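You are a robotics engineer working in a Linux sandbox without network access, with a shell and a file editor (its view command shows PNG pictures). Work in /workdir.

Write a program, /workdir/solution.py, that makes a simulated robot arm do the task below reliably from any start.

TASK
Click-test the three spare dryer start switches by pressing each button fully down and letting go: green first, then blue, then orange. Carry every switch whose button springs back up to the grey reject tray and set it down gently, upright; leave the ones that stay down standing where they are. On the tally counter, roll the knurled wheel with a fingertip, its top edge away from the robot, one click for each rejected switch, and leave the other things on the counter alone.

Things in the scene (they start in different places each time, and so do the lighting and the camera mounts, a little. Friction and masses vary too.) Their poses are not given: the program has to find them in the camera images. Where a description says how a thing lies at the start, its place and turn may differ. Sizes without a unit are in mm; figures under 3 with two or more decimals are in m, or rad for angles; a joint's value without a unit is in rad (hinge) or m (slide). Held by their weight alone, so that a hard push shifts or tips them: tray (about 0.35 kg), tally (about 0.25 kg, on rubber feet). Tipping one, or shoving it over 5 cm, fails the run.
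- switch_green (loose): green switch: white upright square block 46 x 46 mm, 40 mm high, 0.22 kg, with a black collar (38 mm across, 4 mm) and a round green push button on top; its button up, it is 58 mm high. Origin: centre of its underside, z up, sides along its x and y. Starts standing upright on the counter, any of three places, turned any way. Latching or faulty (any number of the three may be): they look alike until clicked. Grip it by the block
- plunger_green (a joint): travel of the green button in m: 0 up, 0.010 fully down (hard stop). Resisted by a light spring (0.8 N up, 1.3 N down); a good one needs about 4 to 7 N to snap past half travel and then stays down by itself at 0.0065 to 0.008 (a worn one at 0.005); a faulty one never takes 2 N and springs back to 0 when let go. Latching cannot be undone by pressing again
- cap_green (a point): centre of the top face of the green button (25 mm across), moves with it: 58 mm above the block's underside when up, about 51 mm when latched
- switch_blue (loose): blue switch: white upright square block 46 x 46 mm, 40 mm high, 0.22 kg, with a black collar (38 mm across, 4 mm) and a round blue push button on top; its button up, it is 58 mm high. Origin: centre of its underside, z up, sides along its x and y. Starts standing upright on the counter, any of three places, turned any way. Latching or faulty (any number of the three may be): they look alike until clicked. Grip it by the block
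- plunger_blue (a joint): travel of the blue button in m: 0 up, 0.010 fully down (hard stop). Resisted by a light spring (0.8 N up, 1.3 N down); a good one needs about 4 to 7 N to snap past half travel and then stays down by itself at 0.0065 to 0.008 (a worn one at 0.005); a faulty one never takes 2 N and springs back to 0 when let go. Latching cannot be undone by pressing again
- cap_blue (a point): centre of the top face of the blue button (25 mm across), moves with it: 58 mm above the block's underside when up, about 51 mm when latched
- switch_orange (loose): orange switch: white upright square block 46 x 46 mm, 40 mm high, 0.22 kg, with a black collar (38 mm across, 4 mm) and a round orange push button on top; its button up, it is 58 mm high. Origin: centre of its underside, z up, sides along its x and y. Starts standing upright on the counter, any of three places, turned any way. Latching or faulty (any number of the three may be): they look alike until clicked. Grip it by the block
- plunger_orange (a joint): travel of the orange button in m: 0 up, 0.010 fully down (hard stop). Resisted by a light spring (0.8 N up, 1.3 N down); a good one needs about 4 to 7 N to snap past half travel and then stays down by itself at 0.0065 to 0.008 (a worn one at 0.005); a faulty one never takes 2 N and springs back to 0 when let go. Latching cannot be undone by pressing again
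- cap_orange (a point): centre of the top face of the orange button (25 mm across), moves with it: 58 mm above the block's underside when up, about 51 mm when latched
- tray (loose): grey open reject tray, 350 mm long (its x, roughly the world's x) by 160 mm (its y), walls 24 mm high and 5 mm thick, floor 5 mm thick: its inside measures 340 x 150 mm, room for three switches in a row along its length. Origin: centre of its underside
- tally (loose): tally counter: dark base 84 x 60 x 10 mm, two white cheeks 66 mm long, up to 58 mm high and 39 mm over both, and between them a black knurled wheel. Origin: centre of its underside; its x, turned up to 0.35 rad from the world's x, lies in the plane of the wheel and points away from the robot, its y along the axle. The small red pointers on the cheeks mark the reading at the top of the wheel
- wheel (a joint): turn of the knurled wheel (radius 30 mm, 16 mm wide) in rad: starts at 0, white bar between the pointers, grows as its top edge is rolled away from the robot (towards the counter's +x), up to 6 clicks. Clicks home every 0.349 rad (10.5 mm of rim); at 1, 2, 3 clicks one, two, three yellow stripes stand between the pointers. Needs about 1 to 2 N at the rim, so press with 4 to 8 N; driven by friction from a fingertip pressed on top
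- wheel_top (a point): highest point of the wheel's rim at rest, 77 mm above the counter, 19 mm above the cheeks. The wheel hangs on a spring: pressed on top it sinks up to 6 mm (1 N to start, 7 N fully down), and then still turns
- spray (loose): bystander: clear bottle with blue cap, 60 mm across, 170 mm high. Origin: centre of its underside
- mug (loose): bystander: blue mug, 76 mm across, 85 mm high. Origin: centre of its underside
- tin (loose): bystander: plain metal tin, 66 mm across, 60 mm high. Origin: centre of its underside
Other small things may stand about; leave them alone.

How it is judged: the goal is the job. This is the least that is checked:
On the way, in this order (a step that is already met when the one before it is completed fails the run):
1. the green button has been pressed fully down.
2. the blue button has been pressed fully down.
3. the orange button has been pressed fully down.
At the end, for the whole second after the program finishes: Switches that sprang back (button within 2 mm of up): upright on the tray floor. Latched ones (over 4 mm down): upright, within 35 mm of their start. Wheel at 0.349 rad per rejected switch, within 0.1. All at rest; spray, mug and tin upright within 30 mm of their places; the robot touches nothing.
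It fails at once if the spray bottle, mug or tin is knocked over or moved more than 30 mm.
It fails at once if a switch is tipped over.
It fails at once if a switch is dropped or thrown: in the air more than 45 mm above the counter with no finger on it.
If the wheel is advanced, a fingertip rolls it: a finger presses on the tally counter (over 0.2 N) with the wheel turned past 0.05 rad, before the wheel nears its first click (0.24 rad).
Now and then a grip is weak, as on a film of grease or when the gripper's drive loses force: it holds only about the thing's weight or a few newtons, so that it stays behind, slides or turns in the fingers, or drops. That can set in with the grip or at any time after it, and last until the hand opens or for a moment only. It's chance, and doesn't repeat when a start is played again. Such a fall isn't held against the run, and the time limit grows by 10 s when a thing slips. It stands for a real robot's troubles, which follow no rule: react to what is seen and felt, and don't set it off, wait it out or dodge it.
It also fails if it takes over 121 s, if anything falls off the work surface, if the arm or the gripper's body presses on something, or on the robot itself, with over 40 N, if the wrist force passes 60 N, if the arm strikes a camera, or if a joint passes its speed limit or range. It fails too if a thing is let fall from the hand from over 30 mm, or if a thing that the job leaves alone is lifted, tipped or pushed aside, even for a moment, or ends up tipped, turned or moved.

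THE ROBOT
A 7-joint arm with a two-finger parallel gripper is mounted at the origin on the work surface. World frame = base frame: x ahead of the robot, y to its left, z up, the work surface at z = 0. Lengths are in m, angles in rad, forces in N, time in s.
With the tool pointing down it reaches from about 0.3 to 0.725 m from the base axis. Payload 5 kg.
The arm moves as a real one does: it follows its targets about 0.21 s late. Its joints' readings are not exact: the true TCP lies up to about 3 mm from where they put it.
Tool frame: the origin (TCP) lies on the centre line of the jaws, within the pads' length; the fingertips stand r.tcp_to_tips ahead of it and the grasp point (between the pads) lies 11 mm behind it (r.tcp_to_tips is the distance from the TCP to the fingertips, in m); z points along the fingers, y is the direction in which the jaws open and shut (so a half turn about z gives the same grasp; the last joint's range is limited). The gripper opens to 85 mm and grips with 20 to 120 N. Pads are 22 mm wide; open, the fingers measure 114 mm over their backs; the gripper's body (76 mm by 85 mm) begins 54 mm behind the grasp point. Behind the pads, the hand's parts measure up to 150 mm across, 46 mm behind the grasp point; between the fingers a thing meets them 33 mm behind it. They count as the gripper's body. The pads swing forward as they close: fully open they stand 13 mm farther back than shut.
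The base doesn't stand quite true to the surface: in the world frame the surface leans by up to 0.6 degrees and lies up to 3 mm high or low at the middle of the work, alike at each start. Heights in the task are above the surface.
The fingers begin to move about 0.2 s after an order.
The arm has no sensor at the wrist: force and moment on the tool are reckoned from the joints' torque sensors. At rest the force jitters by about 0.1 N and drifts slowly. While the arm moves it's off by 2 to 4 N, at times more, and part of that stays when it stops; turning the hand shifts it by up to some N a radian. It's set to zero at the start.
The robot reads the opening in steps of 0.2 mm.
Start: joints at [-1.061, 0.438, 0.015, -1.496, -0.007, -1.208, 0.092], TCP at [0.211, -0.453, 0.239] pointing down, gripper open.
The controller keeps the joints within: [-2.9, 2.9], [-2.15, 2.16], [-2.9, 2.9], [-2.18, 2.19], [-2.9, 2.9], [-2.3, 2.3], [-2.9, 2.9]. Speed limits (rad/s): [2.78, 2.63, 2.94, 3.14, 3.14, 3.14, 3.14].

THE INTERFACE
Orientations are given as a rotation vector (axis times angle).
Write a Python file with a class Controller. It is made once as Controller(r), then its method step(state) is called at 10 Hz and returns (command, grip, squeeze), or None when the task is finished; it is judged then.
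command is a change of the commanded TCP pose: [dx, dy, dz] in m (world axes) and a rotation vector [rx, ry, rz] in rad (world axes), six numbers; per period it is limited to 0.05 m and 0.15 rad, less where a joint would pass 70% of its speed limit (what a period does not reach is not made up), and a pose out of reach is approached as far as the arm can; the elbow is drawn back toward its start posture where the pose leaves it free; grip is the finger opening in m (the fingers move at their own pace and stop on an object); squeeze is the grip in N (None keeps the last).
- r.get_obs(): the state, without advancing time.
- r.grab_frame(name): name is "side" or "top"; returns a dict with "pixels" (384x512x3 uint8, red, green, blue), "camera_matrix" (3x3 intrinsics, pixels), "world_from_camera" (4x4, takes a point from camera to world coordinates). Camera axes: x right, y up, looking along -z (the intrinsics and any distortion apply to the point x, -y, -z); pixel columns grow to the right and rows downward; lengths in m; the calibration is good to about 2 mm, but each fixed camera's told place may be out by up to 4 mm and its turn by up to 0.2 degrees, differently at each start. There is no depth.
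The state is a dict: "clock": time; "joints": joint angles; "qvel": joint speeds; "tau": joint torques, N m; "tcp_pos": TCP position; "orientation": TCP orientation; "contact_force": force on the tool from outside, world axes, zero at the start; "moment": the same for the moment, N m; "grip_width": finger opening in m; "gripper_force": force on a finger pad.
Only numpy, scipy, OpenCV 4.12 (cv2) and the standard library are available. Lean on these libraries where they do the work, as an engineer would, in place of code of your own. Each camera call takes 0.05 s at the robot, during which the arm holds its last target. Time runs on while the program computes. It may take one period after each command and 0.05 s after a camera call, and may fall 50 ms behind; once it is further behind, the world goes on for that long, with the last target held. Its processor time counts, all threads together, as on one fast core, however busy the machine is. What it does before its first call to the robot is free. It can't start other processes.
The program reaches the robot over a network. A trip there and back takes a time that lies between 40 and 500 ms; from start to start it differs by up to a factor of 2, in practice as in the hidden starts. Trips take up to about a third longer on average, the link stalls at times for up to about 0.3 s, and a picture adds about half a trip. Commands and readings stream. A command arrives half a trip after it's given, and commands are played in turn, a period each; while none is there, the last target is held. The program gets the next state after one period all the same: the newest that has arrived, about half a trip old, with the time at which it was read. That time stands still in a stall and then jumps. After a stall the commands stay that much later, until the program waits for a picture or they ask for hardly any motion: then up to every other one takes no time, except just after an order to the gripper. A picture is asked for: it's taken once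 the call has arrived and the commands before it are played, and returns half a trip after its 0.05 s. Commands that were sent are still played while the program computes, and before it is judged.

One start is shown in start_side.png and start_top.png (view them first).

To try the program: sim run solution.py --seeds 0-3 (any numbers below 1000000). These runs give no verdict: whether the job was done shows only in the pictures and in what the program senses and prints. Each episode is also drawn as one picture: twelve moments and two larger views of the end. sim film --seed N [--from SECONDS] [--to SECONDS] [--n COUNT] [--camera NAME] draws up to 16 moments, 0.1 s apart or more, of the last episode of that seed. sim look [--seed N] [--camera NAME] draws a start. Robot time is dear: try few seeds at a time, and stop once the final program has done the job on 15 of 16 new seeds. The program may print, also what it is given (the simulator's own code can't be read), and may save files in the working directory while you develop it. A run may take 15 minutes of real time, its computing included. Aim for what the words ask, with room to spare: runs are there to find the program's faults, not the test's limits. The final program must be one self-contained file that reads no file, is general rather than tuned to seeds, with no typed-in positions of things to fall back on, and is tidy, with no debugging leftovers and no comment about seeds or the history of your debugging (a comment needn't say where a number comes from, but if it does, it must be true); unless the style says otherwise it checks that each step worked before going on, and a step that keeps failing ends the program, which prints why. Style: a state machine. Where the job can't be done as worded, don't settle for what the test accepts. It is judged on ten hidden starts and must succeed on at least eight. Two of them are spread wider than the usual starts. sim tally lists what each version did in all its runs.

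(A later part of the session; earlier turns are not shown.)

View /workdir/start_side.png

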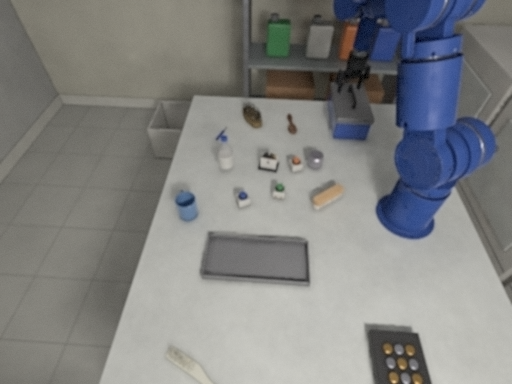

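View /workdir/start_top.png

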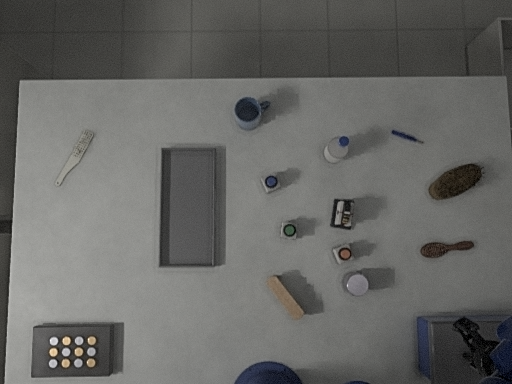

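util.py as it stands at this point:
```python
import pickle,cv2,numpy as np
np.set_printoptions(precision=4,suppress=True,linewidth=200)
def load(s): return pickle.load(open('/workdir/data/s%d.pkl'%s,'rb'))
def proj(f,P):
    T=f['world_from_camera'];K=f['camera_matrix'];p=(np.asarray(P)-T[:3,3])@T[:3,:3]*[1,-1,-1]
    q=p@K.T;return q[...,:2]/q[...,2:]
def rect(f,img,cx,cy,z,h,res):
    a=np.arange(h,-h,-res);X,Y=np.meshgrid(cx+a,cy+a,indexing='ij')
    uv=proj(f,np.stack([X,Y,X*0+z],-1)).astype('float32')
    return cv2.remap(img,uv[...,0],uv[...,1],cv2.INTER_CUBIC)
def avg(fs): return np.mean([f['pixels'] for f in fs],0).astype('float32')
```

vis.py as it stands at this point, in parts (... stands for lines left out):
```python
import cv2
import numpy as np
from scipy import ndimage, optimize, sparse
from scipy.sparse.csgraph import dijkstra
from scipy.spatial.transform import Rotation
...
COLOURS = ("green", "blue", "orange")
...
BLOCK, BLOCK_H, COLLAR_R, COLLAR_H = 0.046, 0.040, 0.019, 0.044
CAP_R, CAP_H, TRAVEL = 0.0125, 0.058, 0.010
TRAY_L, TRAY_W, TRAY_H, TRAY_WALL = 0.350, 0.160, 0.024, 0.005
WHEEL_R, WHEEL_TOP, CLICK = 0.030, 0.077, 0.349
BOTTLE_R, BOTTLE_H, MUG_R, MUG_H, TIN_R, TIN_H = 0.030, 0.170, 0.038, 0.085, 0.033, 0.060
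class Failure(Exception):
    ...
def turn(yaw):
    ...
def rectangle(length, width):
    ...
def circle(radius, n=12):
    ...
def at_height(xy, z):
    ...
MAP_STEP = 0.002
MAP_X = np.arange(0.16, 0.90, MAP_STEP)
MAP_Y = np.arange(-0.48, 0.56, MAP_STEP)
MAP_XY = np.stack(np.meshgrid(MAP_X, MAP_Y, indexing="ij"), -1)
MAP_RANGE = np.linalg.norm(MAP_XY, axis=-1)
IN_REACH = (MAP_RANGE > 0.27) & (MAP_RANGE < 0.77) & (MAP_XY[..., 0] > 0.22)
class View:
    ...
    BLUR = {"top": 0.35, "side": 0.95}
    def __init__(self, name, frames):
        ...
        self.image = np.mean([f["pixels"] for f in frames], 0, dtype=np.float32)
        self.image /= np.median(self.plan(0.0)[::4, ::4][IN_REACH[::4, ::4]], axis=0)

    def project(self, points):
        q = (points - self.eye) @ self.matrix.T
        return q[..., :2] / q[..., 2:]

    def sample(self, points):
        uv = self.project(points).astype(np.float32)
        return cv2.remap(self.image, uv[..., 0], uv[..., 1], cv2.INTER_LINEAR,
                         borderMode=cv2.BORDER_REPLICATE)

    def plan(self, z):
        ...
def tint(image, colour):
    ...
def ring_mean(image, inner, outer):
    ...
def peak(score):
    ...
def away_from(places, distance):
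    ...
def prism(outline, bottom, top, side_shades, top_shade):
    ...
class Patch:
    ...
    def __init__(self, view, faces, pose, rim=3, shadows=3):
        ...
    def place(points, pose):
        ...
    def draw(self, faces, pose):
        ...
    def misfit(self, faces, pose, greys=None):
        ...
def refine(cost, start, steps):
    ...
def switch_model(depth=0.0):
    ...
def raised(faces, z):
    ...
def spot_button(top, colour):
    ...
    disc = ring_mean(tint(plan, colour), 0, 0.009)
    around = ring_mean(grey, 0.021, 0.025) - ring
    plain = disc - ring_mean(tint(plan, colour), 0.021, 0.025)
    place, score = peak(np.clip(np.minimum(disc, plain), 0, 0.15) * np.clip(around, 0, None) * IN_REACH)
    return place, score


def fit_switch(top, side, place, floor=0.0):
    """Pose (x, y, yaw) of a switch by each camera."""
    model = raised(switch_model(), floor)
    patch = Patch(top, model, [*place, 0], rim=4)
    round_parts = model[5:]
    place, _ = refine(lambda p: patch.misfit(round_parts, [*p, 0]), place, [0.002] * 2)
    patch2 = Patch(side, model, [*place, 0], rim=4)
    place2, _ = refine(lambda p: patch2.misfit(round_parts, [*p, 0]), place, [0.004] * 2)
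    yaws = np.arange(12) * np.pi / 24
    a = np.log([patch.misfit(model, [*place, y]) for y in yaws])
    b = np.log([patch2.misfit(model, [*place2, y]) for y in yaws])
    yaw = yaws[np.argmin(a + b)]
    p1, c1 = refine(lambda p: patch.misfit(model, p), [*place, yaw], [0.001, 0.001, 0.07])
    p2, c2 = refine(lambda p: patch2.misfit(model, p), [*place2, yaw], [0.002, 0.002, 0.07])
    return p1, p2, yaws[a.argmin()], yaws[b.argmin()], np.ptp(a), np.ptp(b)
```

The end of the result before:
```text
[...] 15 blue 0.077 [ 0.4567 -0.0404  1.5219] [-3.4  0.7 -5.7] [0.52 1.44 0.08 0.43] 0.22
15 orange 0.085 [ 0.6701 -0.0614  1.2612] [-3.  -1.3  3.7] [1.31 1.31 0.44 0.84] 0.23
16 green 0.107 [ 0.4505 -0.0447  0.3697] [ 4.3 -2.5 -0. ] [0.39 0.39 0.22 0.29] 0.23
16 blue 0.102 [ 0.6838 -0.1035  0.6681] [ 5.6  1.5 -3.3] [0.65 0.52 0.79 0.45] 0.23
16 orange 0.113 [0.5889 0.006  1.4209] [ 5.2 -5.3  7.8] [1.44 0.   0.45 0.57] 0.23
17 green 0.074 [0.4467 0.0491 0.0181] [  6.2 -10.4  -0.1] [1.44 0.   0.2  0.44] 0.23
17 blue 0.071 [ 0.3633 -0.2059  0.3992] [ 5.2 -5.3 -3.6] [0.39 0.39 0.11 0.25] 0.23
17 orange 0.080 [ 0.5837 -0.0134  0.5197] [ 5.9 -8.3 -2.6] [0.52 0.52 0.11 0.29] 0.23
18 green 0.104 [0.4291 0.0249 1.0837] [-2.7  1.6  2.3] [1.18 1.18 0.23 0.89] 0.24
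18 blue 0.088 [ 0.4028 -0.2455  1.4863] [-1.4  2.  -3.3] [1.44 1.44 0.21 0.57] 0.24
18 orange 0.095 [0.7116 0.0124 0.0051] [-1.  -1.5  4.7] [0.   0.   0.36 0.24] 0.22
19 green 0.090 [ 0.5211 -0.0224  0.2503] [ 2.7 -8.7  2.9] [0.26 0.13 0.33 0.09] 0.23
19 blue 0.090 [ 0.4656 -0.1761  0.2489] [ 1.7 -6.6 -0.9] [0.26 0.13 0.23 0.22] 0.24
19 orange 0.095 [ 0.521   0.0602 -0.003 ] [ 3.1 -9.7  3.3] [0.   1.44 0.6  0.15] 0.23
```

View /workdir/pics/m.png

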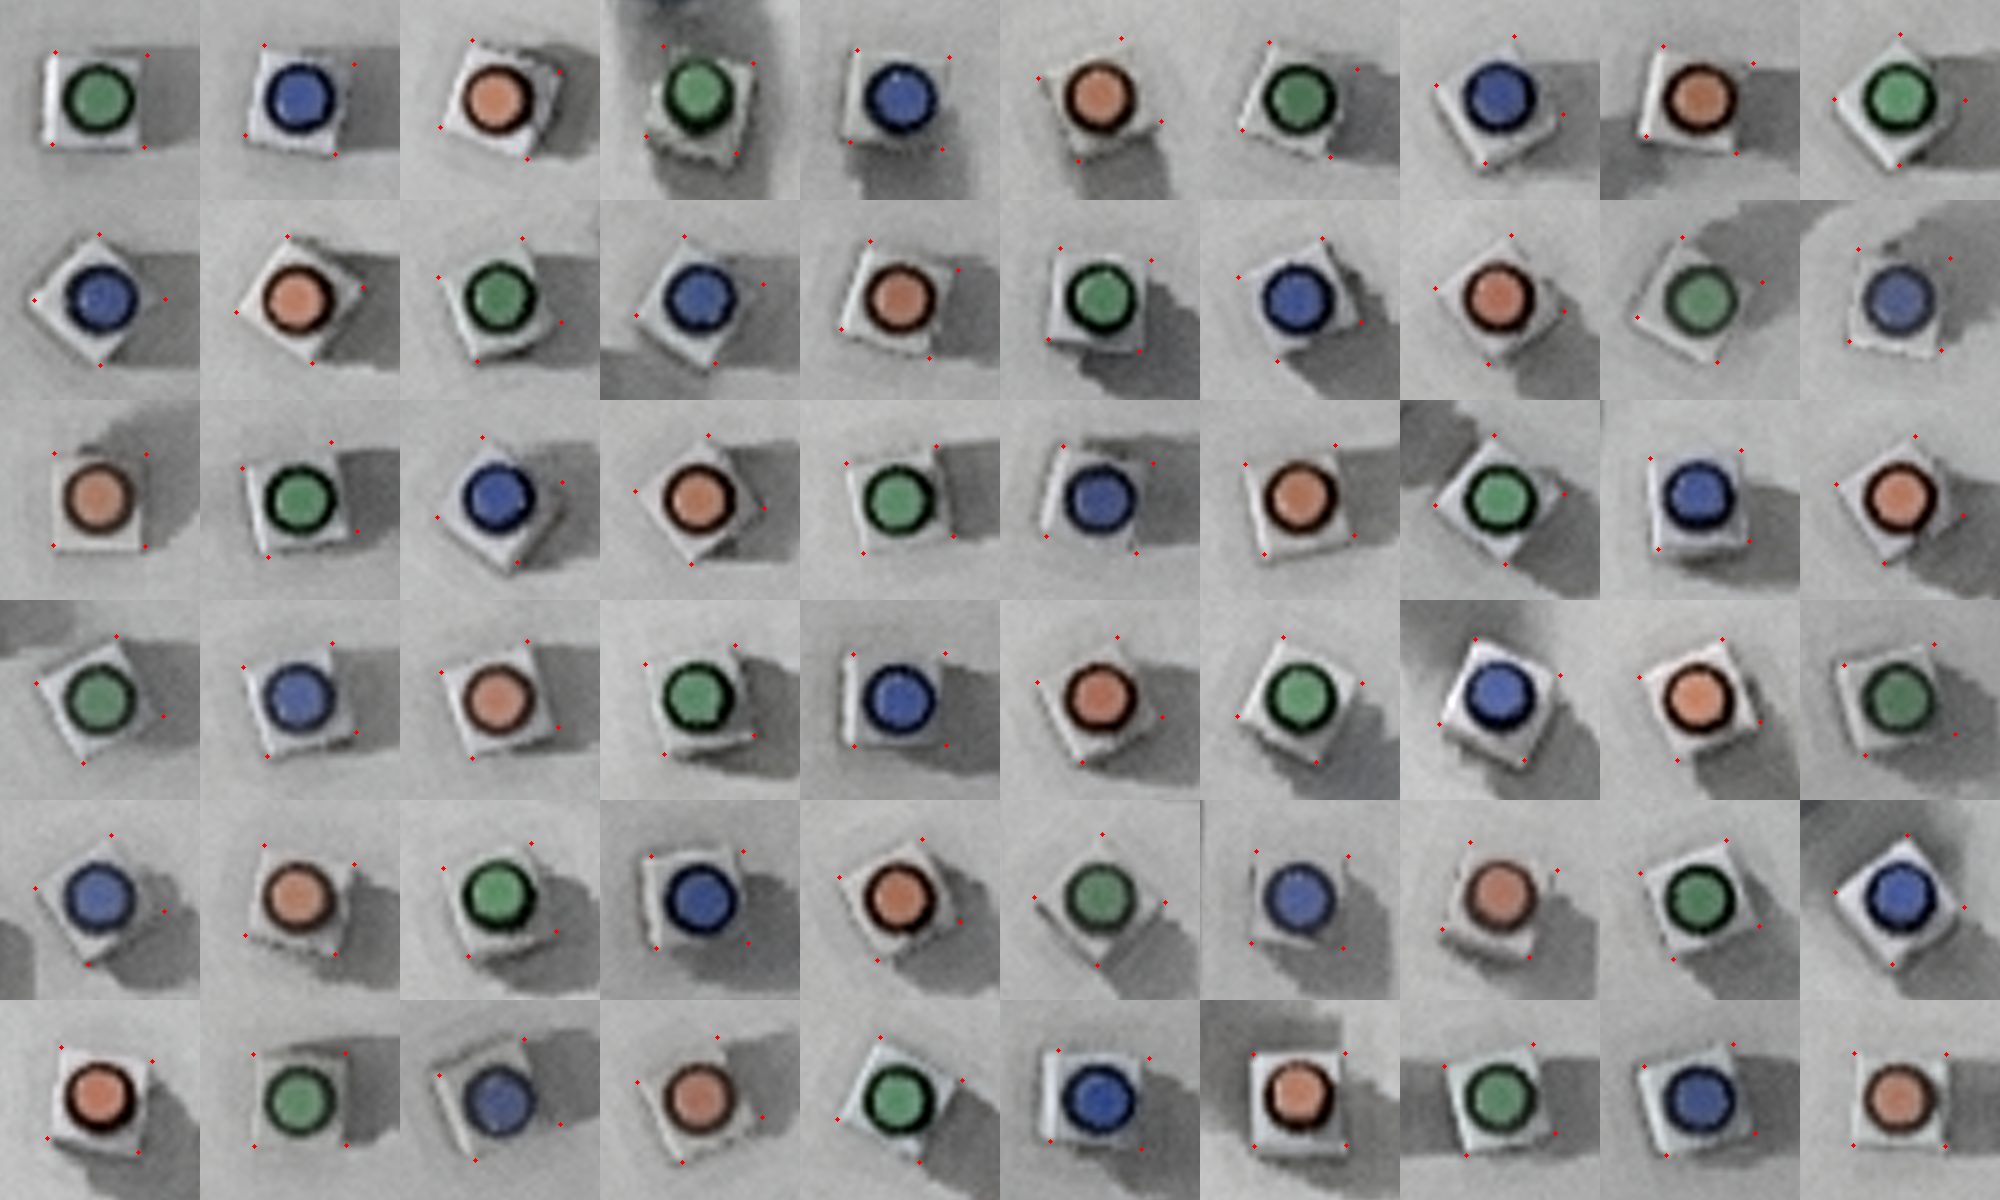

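```bash
cd /workdir; python3 - <<'E'
s=open('vis.py').read()
s=s[:s.index('def fit_switch')]
s+='''def fit_switch(top, side, place, floor=0.0):
    """Pose (x, y, yaw) of a switch as the top camera has it, and its place in the side view."""
    model = raised(switch_model(), floor)
    patches, places = [], []
    for view, step in ((top, 0.002), (side, 0.004)):
        patch = Patch(view, model, [*place, 0], rim=4)
        place, _ = refine(lambda p: patch.misfit(model[5:], [*p, 0]), place, [step] * 2)
        patches.append(patch)
        places.append(place)
    yaw = min(np.arange(12) * np.pi / 24, key=lambda yaw: sum(
        np.log(patch.misfit(model, [*place, yaw])) for patch, place in zip(patches, places)))
    pose, _ = refine(lambda p: patches[0].misfit(model, p), [*places[0], yaw], [0.001, 0.001, 0.05])
    place, _ = refine(lambda p: patches[1].misfit(model, [*p, pose[2]]), places[1], [0.002] * 2)
    return pose, place


def wheel_rim(angles, y, lift=0.0):
    """Points on the wheel, by their angle from its top towards the tally's +x."""
    angles, y = np.broadcast_arrays(angles, y)
    radius = WHEEL_R + lift
    return np.stack([radius * np.sin(angles), y, WHEEL_TOP - WHEEL_R + radius * np.cos(angles)], -1)


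def wheel_band(start, end, shade, lift=0.0):
    return shade, wheel_rim([start, end, end, start], [-0.008, -0.008, 0.008, 0.008], lift)


TALLY_GREYS = np.array([0.9, 0.25, 1.05, 1.05, 0.2, 1.2, 0.45])


def tally_model(angle=0.0):
    cheeks = [prism(rectangle(0.066, 0.008) + [0, y], 0.010, 0.058, [2] * 4, 3)
              for y in (-0.0155, 0.0155)]
    steps = np.linspace(-1.4, 1.4, 8)
    wheel = [(4, wheel_rim(steps, 0.008)), (4, wheel_rim(steps[::-1], -0.008))]
    wheel += [wheel_band(a, b, 4) for a, b in zip(steps, steps[1:])]
    wheel += [wheel_band(angle - 0.09, angle + 0.09, 5, 0.0005)]
    wheel += [wheel_band(angle - k * CLICK - 0.14, angle - k * CLICK + 0.14, 6) for k in (1, 2, 3)]
    return prism(rectangle(0.084, 0.060), 0, 0.010, [1] * 4, 1) + cheeks[0] + wheel + cheeks[1]


def find_tally(top, side, taken):
    """Pose of the tally as the top camera has it, and its place in the side view."""
    plan = top.plan(0.03)
    grey = plan.mean(-1)
    dark = ((grey < 0.45) & (np.ptp(plan, axis=-1) < 0.1)).astype(np.float32)
    score = ring_mean(dark, 0, 0.045) * IN_REACH * away_from(taken, 0.05)
    model, trials = tally_model(), []
    for _ in range(3):
        place, _ = peak(score)
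        score *= away_from([place], 0.07)
        patch = Patch(top, model, [*place, 0], rim=7)
        greys = ndimage.gaussian_filter
        for yaw in np.arange(-0.75, 0.76, 0.25):
            drawn = (patch.draw(model, [*place, yaw]) @ TALLY_GREYS).astype(np.float32)
            template = np.full(patch.shape, TALLY_GREYS[0], np.float32)
            template[patch.mask] = drawn
            around = cv2.getRectSubPix(top.image.mean(-1), np.add(patch.shape[::-1], 4),
                                       patch.corner + (np.array(patch.shape[::-1]) - 1) / 2)
            _, match, _, at = cv2.minMaxLoc(cv2.matchTemplate(around, template[5:-5, 5:-5], cv2.TM_CCOEFF_NORMED))
            trials.append((match, *top.shifted(place, 0.04, np.subtract(at, 7)), yaw))
    match, *pose = max(trials)
    if match < 0.5:
        raise Failure("the tally counter is not to be seen")
    patch = Patch(top, model, pose)
    pose, _ = refine(lambda p: patch.misfit(model, p), pose, [0.002, 0.002, 0.08])
    patch = Patch(side, model, pose, rim=4)
    place, _ = refine(lambda p: patch.misfit(model, [*p, pose[2]]), pose[:2], [0.004] * 2)
    print('   ',np.round(sorted([t[0] for t in trials])[::-1][:8],2), np.round([max(t[0] for t in trials[i:i+7]) for i in (0,7,14)],2))
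    return pose, place


def read_wheel(top, pose):
    """The wheel's turn, from where its white bar stands."""
    angles = np.arange(-0.7, 1.6, 0.02)
    rim = wheel_rim(angles[:, None], np.linspace(-0.004, 0.004, 5), 0.0005)
    seen = top.sample(Patch.place(rim.reshape(-1, 3), pose).reshape(rim.shape))
    white = ndimage.gaussian_filter1d(seen.min(-1).mean(1), 2)
    return angles[np.argmax(white)], white.max()


def find_tray(top):
    """Pose of the tray: the rectangle whose rim is darkest against the counter round it."""
    step = 2 * MAP_STEP
    grey = top.plan(TRAY_H).mean(-1)
    edges = [cv2.Sobel(grey, -1, 0, 1, scale=1 / 8), cv2.Sobel(grey, -1, 1, 0, scale=1 / 8)]
    grey = np.clip(grey[::2, ::2], 0.5, 0.95)
    offsets = np.stack(np.mgrid[-52:53, -45:46], -1) * step
    trials = []
    for yaw in np.arange(-0.6, 0.61, 0.05):
        out = (np.abs(offsets @ turn(yaw)) - [TRAY_L / 2, TRAY_W / 2]).max(-1)
        inside, outside = (out < 0) & (out > -0.03), (out > 0) & (out < 0.016)
        kernel = (outside / outside.sum() - inside / inside.sum()).astype(np.float32)
        _, score, _, (j, i) = cv2.minMaxLoc(cv2.filter2D(grey, -1, kernel))
        trials.append((score, MAP_X[2 * i], MAP_Y[2 * j], yaw))
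    score, *pose = max(trials)
    print('   tray',score)
    if score < 0.08:
        raise Failure("the tray is not to be seen")

    # The rim shows as a thin line of strong contrast, which a shadow's edge does not.
    grey = top.plan(TRAY_H).mean(-1)
    lines = cv2.GaussianBlur(np.abs(cv2.Laplacian(cv2.GaussianBlur(grey, (0, 0), 1), -1)), (0, 0), 1.2)
    rim = outline(rectangle(TRAY_L - TRAY_WALL, TRAY_W - TRAY_WALL))

    def faintness(p):
        cells = (rim @ turn(p[2]).T + p[:2] - MAP_XY[0, 0]) / MAP_STEP
        return -np.sqrt(ndimage.map_coordinates(lines, cells.T, order=1)).mean()

    shifts = np.arange(-0.016, 0.0161, 0.004)
    pose = min((np.add(pose, [dx, dy, turned]) for dx in shifts for dy in shifts
                for turned in (-0.04, -0.02, 0, 0.02, 0.04)), key=faintness)
    return refine(faintness, pose, [0.002, 0.002, 0.01])[0]


def outline(corners, spacing=0.008):
    return np.concatenate([
        np.linspace(a, b, int(np.linalg.norm(b - a) / spacing) + 1, endpoint=False)
        for a, b in zip(corners, np.roll(corners, -1, 0))])


def find_bottle(top, side):
    """The one blue disc that both cameras place at the height of the bottle's cap."""
    scores = []
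    for view, z in ((top, BOTTLE_H), (side, BOTTLE_H - 0.007)):
        blue = tint(view.plan(z), "blue")
        scores.append(ring_mean(blue, 0, 0.011) - ring_mean(blue, 0.020, 0.028))
    near_side = cv2.dilate(scores[1], np.ones((9, 9), np.uint8))
    place, score = peak(np.clip(scores[0], 0, None) * np.clip(near_side, 0, None) * (MAP_RANGE > 0.3))
    print('   bottle',score)
    return place


def find_mug(top, taken):
    """Places of the mug and of its handle's outer end."""
    plan = top.plan(MUG_H - 0.01)
    blue = np.clip((plan[..., 2] - plan[..., 0]) / (plan.mean(-1) + 0.1), 0, 0.2)
    place, score = peak((ring_mean(blue, 0, MUG_R) - ring_mean(blue, MUG_R + 0.006, MUG_R + 0.02))
                        * away_from(taken, 0.05) * (MAP_RANGE > 0.3))
    print('   mug',score)
    ring = circle(MUG_R + 0.018, 48)
    seen = top.sample(at_height(place + ring, 0.06)[None])[0]
    blue = ndimage.gaussian_filter1d((seen[:, 2] - seen[:, 0]) / (seen.mean(-1) + 0.1), 1, mode="wrap")
    return place, place + ring[np.argmax(blue)]


def find_tin(top, taken):
    """The most complete circular edge of the size of the tin's lid."""
    grey = cv2.GaussianBlur(top.plan(TIN_H).mean(-1), (0, 0), 0.8)
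    slopes = [cv2.Sobel(grey, -1, 0, 1, scale=1 / 8), cv2.Sobel(grey, -1, 1, 0, scale=1 / 8)]
    score = np.zeros_like(grey)
    for direction in circle(1.0, 24):
        across = np.abs(slopes[0] * direction[0] + slopes[1] * direction[1])
        along = np.abs(slopes[0] * direction[1] - slopes[1] * direction[0])
        shift = np.round(-direction * TIN_R / MAP_STEP).astype(int)
        score += np.roll(np.clip(across - along, -0.015, 0.015), shift, (0, 1))
    score = cv2.GaussianBlur(score, (0, 0), 1) * away_from(taken, 0.06) * (MAP_RANGE > 0.25)
    place, sc = peak(score)
    print('   tin',sc,peak(score*away_from([place],.03))[1])
    return place
'''
s=s.replace('''    def sample(self''','''    def shifted(self, place, z, pixels):
        """The place at height z that shows the given number of pixels from `place`."""
        ray = np.linalg.solve(self.matrix, [*(self.project(at_height(place, z)) + pixels), 1])
        return (self.eye + ray * (z - self.eye[2]) / ray[2])[:2]

    def sample(self''')
open('vis.py','w').write(s)
E
cat > t2.py <<'E'
from util import *
from vis import *
import time
ims=[]
for s in range(20):
    d=load(s);top=View('top',d['top']);side=View('side',d['side'])
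    t=time.process_time()
    sw=[spot_button(top,c)[0] for c in COLOURS]
    bo=find_bottle(top,side);mug,h=find_mug(top,sw+[bo]);t1=time.process_time()
    ta,ta2=find_tally(top,side,sw+[mug]);t2=time.process_time();tr=find_tray(top);t3=time.process_time();tin=find_tin(top,sw+[bo,mug,ta[:2]])
    print(s,ta,(ta2-ta[:2])*1e3,read_wheel(top,ta),tr,np.diff([t,t1,t2,t3,time.process_time()]))
    im=cv2.resize(cv2.cvtColor(np.clip(top.image*170,0,255).astype('uint8'),cv2.COLOR_RGB2BGR),None,fx=2,fy=2,interpolation=cv2.INTER_CUBIC)
    def dr(xy,z):
        uv=(top.project(at_height(xy,z))+.5)*2-.5;cv2.polylines(im,[np.round(uv*16).astype('int32')],True,(0,0,255),1,cv2.LINE_AA,4)
    dr(circle(.015)+bo,.17);dr(circle(MUG_R)+mug,MUG_H);dr(circle(.008)+h,.06);dr(circle(TIN_R)+tin,TIN_H)
    dr(rectangle(TRAY_L,TRAY_W)@turn(tr[2]).T+tr[:2],TRAY_H);dr(rectangle(.084,.06)@turn(ta[2]).T+ta[:2],.01)
    ims.append(im[150:660,220:850])
for k in (0,1): cv2.imwrite('pics/m%d.png'%k,np.vstack([np.hstack((ims[k*12:]+ims)[i:i+3]) for i in range(0,12-3*k,3)]))
E
OMP_NUM_THREADS=1 python3 t2.py
```

View /workdir/pics/m0.png

View /workdir/pics/m1.png

```text
   bottle 0.04791322723031044
   mug 0.16125760972499847
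    [0.82 0.65 0.45 0.33 0.32 0.3  0.3  0.28] [0.82 0.33 0.32]
   tray 0.1803264617919922
   tin 0.2966158092021942 0.23709562420845032
0 [ 0.5917 -0.3466 -0.0689] [-5.2266  1.6211] (np.float64(-0.01999999999999935), np.float32(1.0322653)) [0.4807 0.324  0.0864] [0.7423 0.281  0.3939 0.0856]
   bottle 0.04451478645205498
   mug 0.1578412801027298
    [0.74 0.74 0.43 0.41 0.23 0.21 0.2  0.04] [0.04 0.03 0.74]
   tray 0.26194554567337036
   tin 0.2575516402721405 0.22924621403217316
1 [ 0.5625 -0.3672  0.3689] [ 0.0195 -8.0371] (np.float64(6.661338147750939e-16), np.float32(1.0064911)) [ 0.6122  0.2368 -0.0853] [0.7332 0.2876 0.392  0.0819]
   bottle 0.0392288938164711
   mug 0.1508411467075348
    [0.83 0.61 0.48 0.31 0.27 0.23 0.22 0.08] [0.08 0.07 0.83]
   tray 0.2295130491256714
   tin 0.27599549293518066 0.20759063959121704
2 [ 0.467  -0.3596 -0.5539] [3.863 7.516] (np.float64(-0.01999999999999935), np.float32(0.98974776)) [0.6119 0.2081 0.1134] [0.7303 0.292  0.3954 0.0805]
   bottle 0.043711669743061066
   mug 0.15772950649261475
    [0.75 0.65 0.36 0.28 0.25 0.22 0.2  0.06] [0.06 0.06 0.75]
   tray 0.15936346352100372
   tin 0.2868310213088989 0.21301187574863434
3 [ 0.4588 -0.345  -0.3423] [-0.7126 -0.7733] (np.float64(6.661338147750939e-16), np.float32(1.0512903)) [ 0.4717  0.3386 -0.0493] [0.7432 0.2909 0.4042 0.0879]
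   bottle 0.036409154534339905
   mug 0.16930750012397766
    [0.81 0.61 0.46 0.25 0.18 0.17 0.16 0.06] [0.06 0.04 0.81]
   tray 0.24655701220035553
   tin 0.2860833704471588 0.22726647555828094
4 [ 0.5286 -0.3283  0.4498] [4.6686 4.0926] (np.float64(6.661338147750939e-16), np.float32(0.9875687)) [0.628  0.2388 0.1115] [0.7368 0.2871 0.3987 0.0865]
   bottle 0.04954297095537186
   mug 0.15665476024150848
    [0.75 0.65 0.43 0.25 0.24 0.23 0.19 0.04] [0.04 0.03 0.75]
   tray 0.18484719097614288
   tin 0.252789705991745 0.21310153603553772
5 [ 0.5841 -0.3395 -0.0929] [2.776  0.1672] (np.float64(-0.01999999999999935), np.float32(0.97988415)) [ 0.5906  0.2931 -0.0257] [0.7498 0.2906 0.396  0.111 ]
   bottle 0.029184166342020035
   mug 0.14048437774181366
    [0.71 0.61 0.41 0.38 0.34 0.33 0.31 0.31] [0.16 0.71 0.41]
   tray 0.1895287185907364
   tin 0.242311492562294 0.183908149600029
6 [ 0.6701 -0.1824  0.1562] [1.5046 0.3726] (np.float64(-0.01999999999999935), np.float32(0.9925206)) [ 0.5293  0.2327 -0.0673] [0.7422 0.3021 0.402  0.089 ]
   bottle 0.04851540923118591
   mug 0.15578247606754303
    [0.72 0.68 0.39 0.36 0.35 0.33 0.32 0.31] [0.72 0.39 0.35]
   tray 0.24915124475955963
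   tin 0.2396727353334427 0.23288576304912567
7 [ 0.5561 -0.2694  0.108 ] [3.2671 1.1772] (np.float64(6.661338147750939e-16), np.float32(0.997393)) [0.5865 0.2083 0.1231] [0.7786 0.345  0.4421 0.0898]
   bottle 0.03168046474456787
   mug 0.16634772717952728
    [0.79 0.67 0.39 0.35 0.32 0.32 0.32 0.3 ] [0.07 0.79 0.32]
   tray 0.20167556405067444
   tin 0.28753554821014404 0.20771394670009613
8 [ 0.574  -0.3339  0.3369] [-2.29   -5.7896] (np.float64(6.661338147750939e-16), np.float32(0.98462504)) [ 0.4612  0.2428 -0.0611] [0.7532 0.2927 0.3987 0.0878]
   bottle 0.03889469802379608
   mug 0.1550775170326233
    [0.77 0.6  0.41 0.27 0.26 0.25 0.25 0.06] [0.06 0.06 0.77]
   tray 0.16121841967105865
   tin 0.3107002079486847 0.2447429895401001
9 [ 0.3808 -0.2909 -0.3242] [-0.3066  7.4326] (np.float64(6.661338147750939e-16), np.float32(1.0533344)) [0.5074 0.1812 0.0528] [0.7344 0.2889 0.4004 0.0773]
   bottle 0.041170377284288406
   mug 0.15669620037078857
    [0.79 0.55 0.39 0.33 0.27 0.27 0.25 0.25] [0.79 0.04 0.33]
   tray 0.16568619012832642
   tin 0.2868325412273407 0.23528555035591125
10 [ 0.531  -0.2365 -0.0601] [-0.4297  5.7656] (np.float64(6.661338147750939e-16), np.float32(1.0764372)) [ 0.6136  0.3378 -0.0889] [0.7391 0.2844 0.4008 0.0898]
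   bottle 0.051546987146139145
   mug 0.16611109673976898
    [0.77 0.68 0.38 0.33 0.23 0.22 0.19 0.03] [0.77 0.03 0.01]
   tray 0.22068555653095245
   tin 0.2748531997203827 0.22207540273666382
11 [ 0.5043 -0.3502  0.4071] [ 6.6726 -1.0259] (np.float64(0.020000000000000684), np.float32(0.9190155)) [0.4876 0.264  0.0437] [0.7517 0.2989 0.4016 0.0837]
   bottle 0.05058024078607559
   mug 0.14917123317718506
    [0.78 0.62 0.38 0.36 0.27 0.27 0.2  0.05] [0.05 0.05 0.78]
   tray 0.17072488367557526
   tin 0.28756099939346313 0.2284102439880371
12 [ 0.6696 -0.1793  0.3115] [ 3.3698 -1.674 ] (np.float64(6.661338147750939e-16), np.float32(1.1823263)) [ 0.6026  0.2904 -0.006 ] [0.7528 0.2815 0.3947 0.085 ]
   bottle 0.03790942206978798
   mug 0.1469244360923767
    [0.7  0.52 0.37 0.31 0.26 0.26 0.23 0.06] [0.06 0.05 0.7 ]
   tray 0.14129920303821564
   tin 0.2537285387516022 0.23835749924182892
13 [ 0.5823 -0.1689 -0.0666] [-4.582  -2.2266] (np.float64(6.661338147750939e-16), np.float32(1.1053045)) [0.5937 0.3368 0.0049] [0.7418 0.2889 0.4037 0.0837]
   bottle 0.04432482272386551
   mug 0.1634182333946228
    [0.79 0.59 0.42 0.28 0.26 0.25 0.23 0.04] [0.79 0.04 0.03]
   tray 0.19050060212612152
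   tin 0.2490639090538025 0.22656168043613434
14 [ 0.5226 -0.2912  0.295 ] [ 3.8218 -3.5754] (np.float64(6.661338147750939e-16), np.float32(0.9893464)) [0.5905 0.2256 0.0409] [0.7435 0.286  0.4004 0.0871]
   bottle 0.045989252626895905
   mug 0.1314387321472168
    [0.72 0.62 0.34 0.25 0.22 0.18 0.18 0.04] [0.04 0.03 0.72]
   tray 0.2314746230840683
   tin 0.24855586886405945 0.20138096809387207
15 [ 0.4142 -0.1669  0.4082] [-3.0098  0.9404] (np.float64(6.661338147750939e-16), np.float32(1.0451607)) [ 0.5056  0.1013 -0.0209] [0.7504 0.2921 0.414  0.09  ]
   bottle 0.06301836669445038
   mug 0.15961313247680664
    [0.79 0.54 0.4  0.27 0.25 0.24 0.2  0.05] [0.05 0.79 0.02]
   tray 0.17287996411323547
   tin 0.231771782040596 0.2242395281791687
16 [ 0.5057 -0.2636  0.0255] [ 6.5104 -2.0232] (np.float64(6.661338147750939e-16), np.float32(1.0641538)) [0.5668 0.1745 0.0387] [0.7486 0.2866 0.4152 0.0884]
   bottle 0.03032023087143898
   mug 0.1519925743341446
    [0.8  0.64 0.35 0.35 0.34 0.33 0.33 0.31] [0.8  0.35 0.35]
   tray 0.24053435027599335
   tin 0.253232479095459 0.22293703258037567
17 [ 0.4065 -0.3407 -0.6827] [ 4.7415 -9.7142] (np.float64(6.661338147750939e-16), np.float32(0.8899851)) [0.6014 0.2596 0.0175] [0.8011 0.3268 0.4216 0.0816]
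   bottle 0.0591360442340374
   mug 0.15822167694568634
    [0.8  0.58 0.34 0.32 0.31 0.24 0.23 0.04] [0.04 0.04 0.8 ]
   tray 0.16960541903972626
   tin 0.2210492640733719 0.2020496279001236
18 [ 0.6405 -0.1616  0.2974] [-0.6672  4.4819] (np.float64(6.661338147750939e-16), np.float32(1.126444)) [0.4523 0.3239 0.0572] [0.7755 0.279  0.3948 0.0888]
   bottle 0.04131940379738808
   mug 0.1550457924604416
    [0.73 0.72 0.38 0.36 0.36 0.34 0.34 0.32] [0.73 0.05 0.36]
   tray 0.1909985989332199
   tin 0.25551319122314453 0.23489317297935486
19 [ 0.5442 -0.3664 -0.374 ] [ 1.7505 -6.6631] (np.float64(-0.01999999999999935), np.float32(1.0293933)) [ 0.4213  0.273  -0.0092] [0.7425 0.2884 0.3931 0.0733]
```

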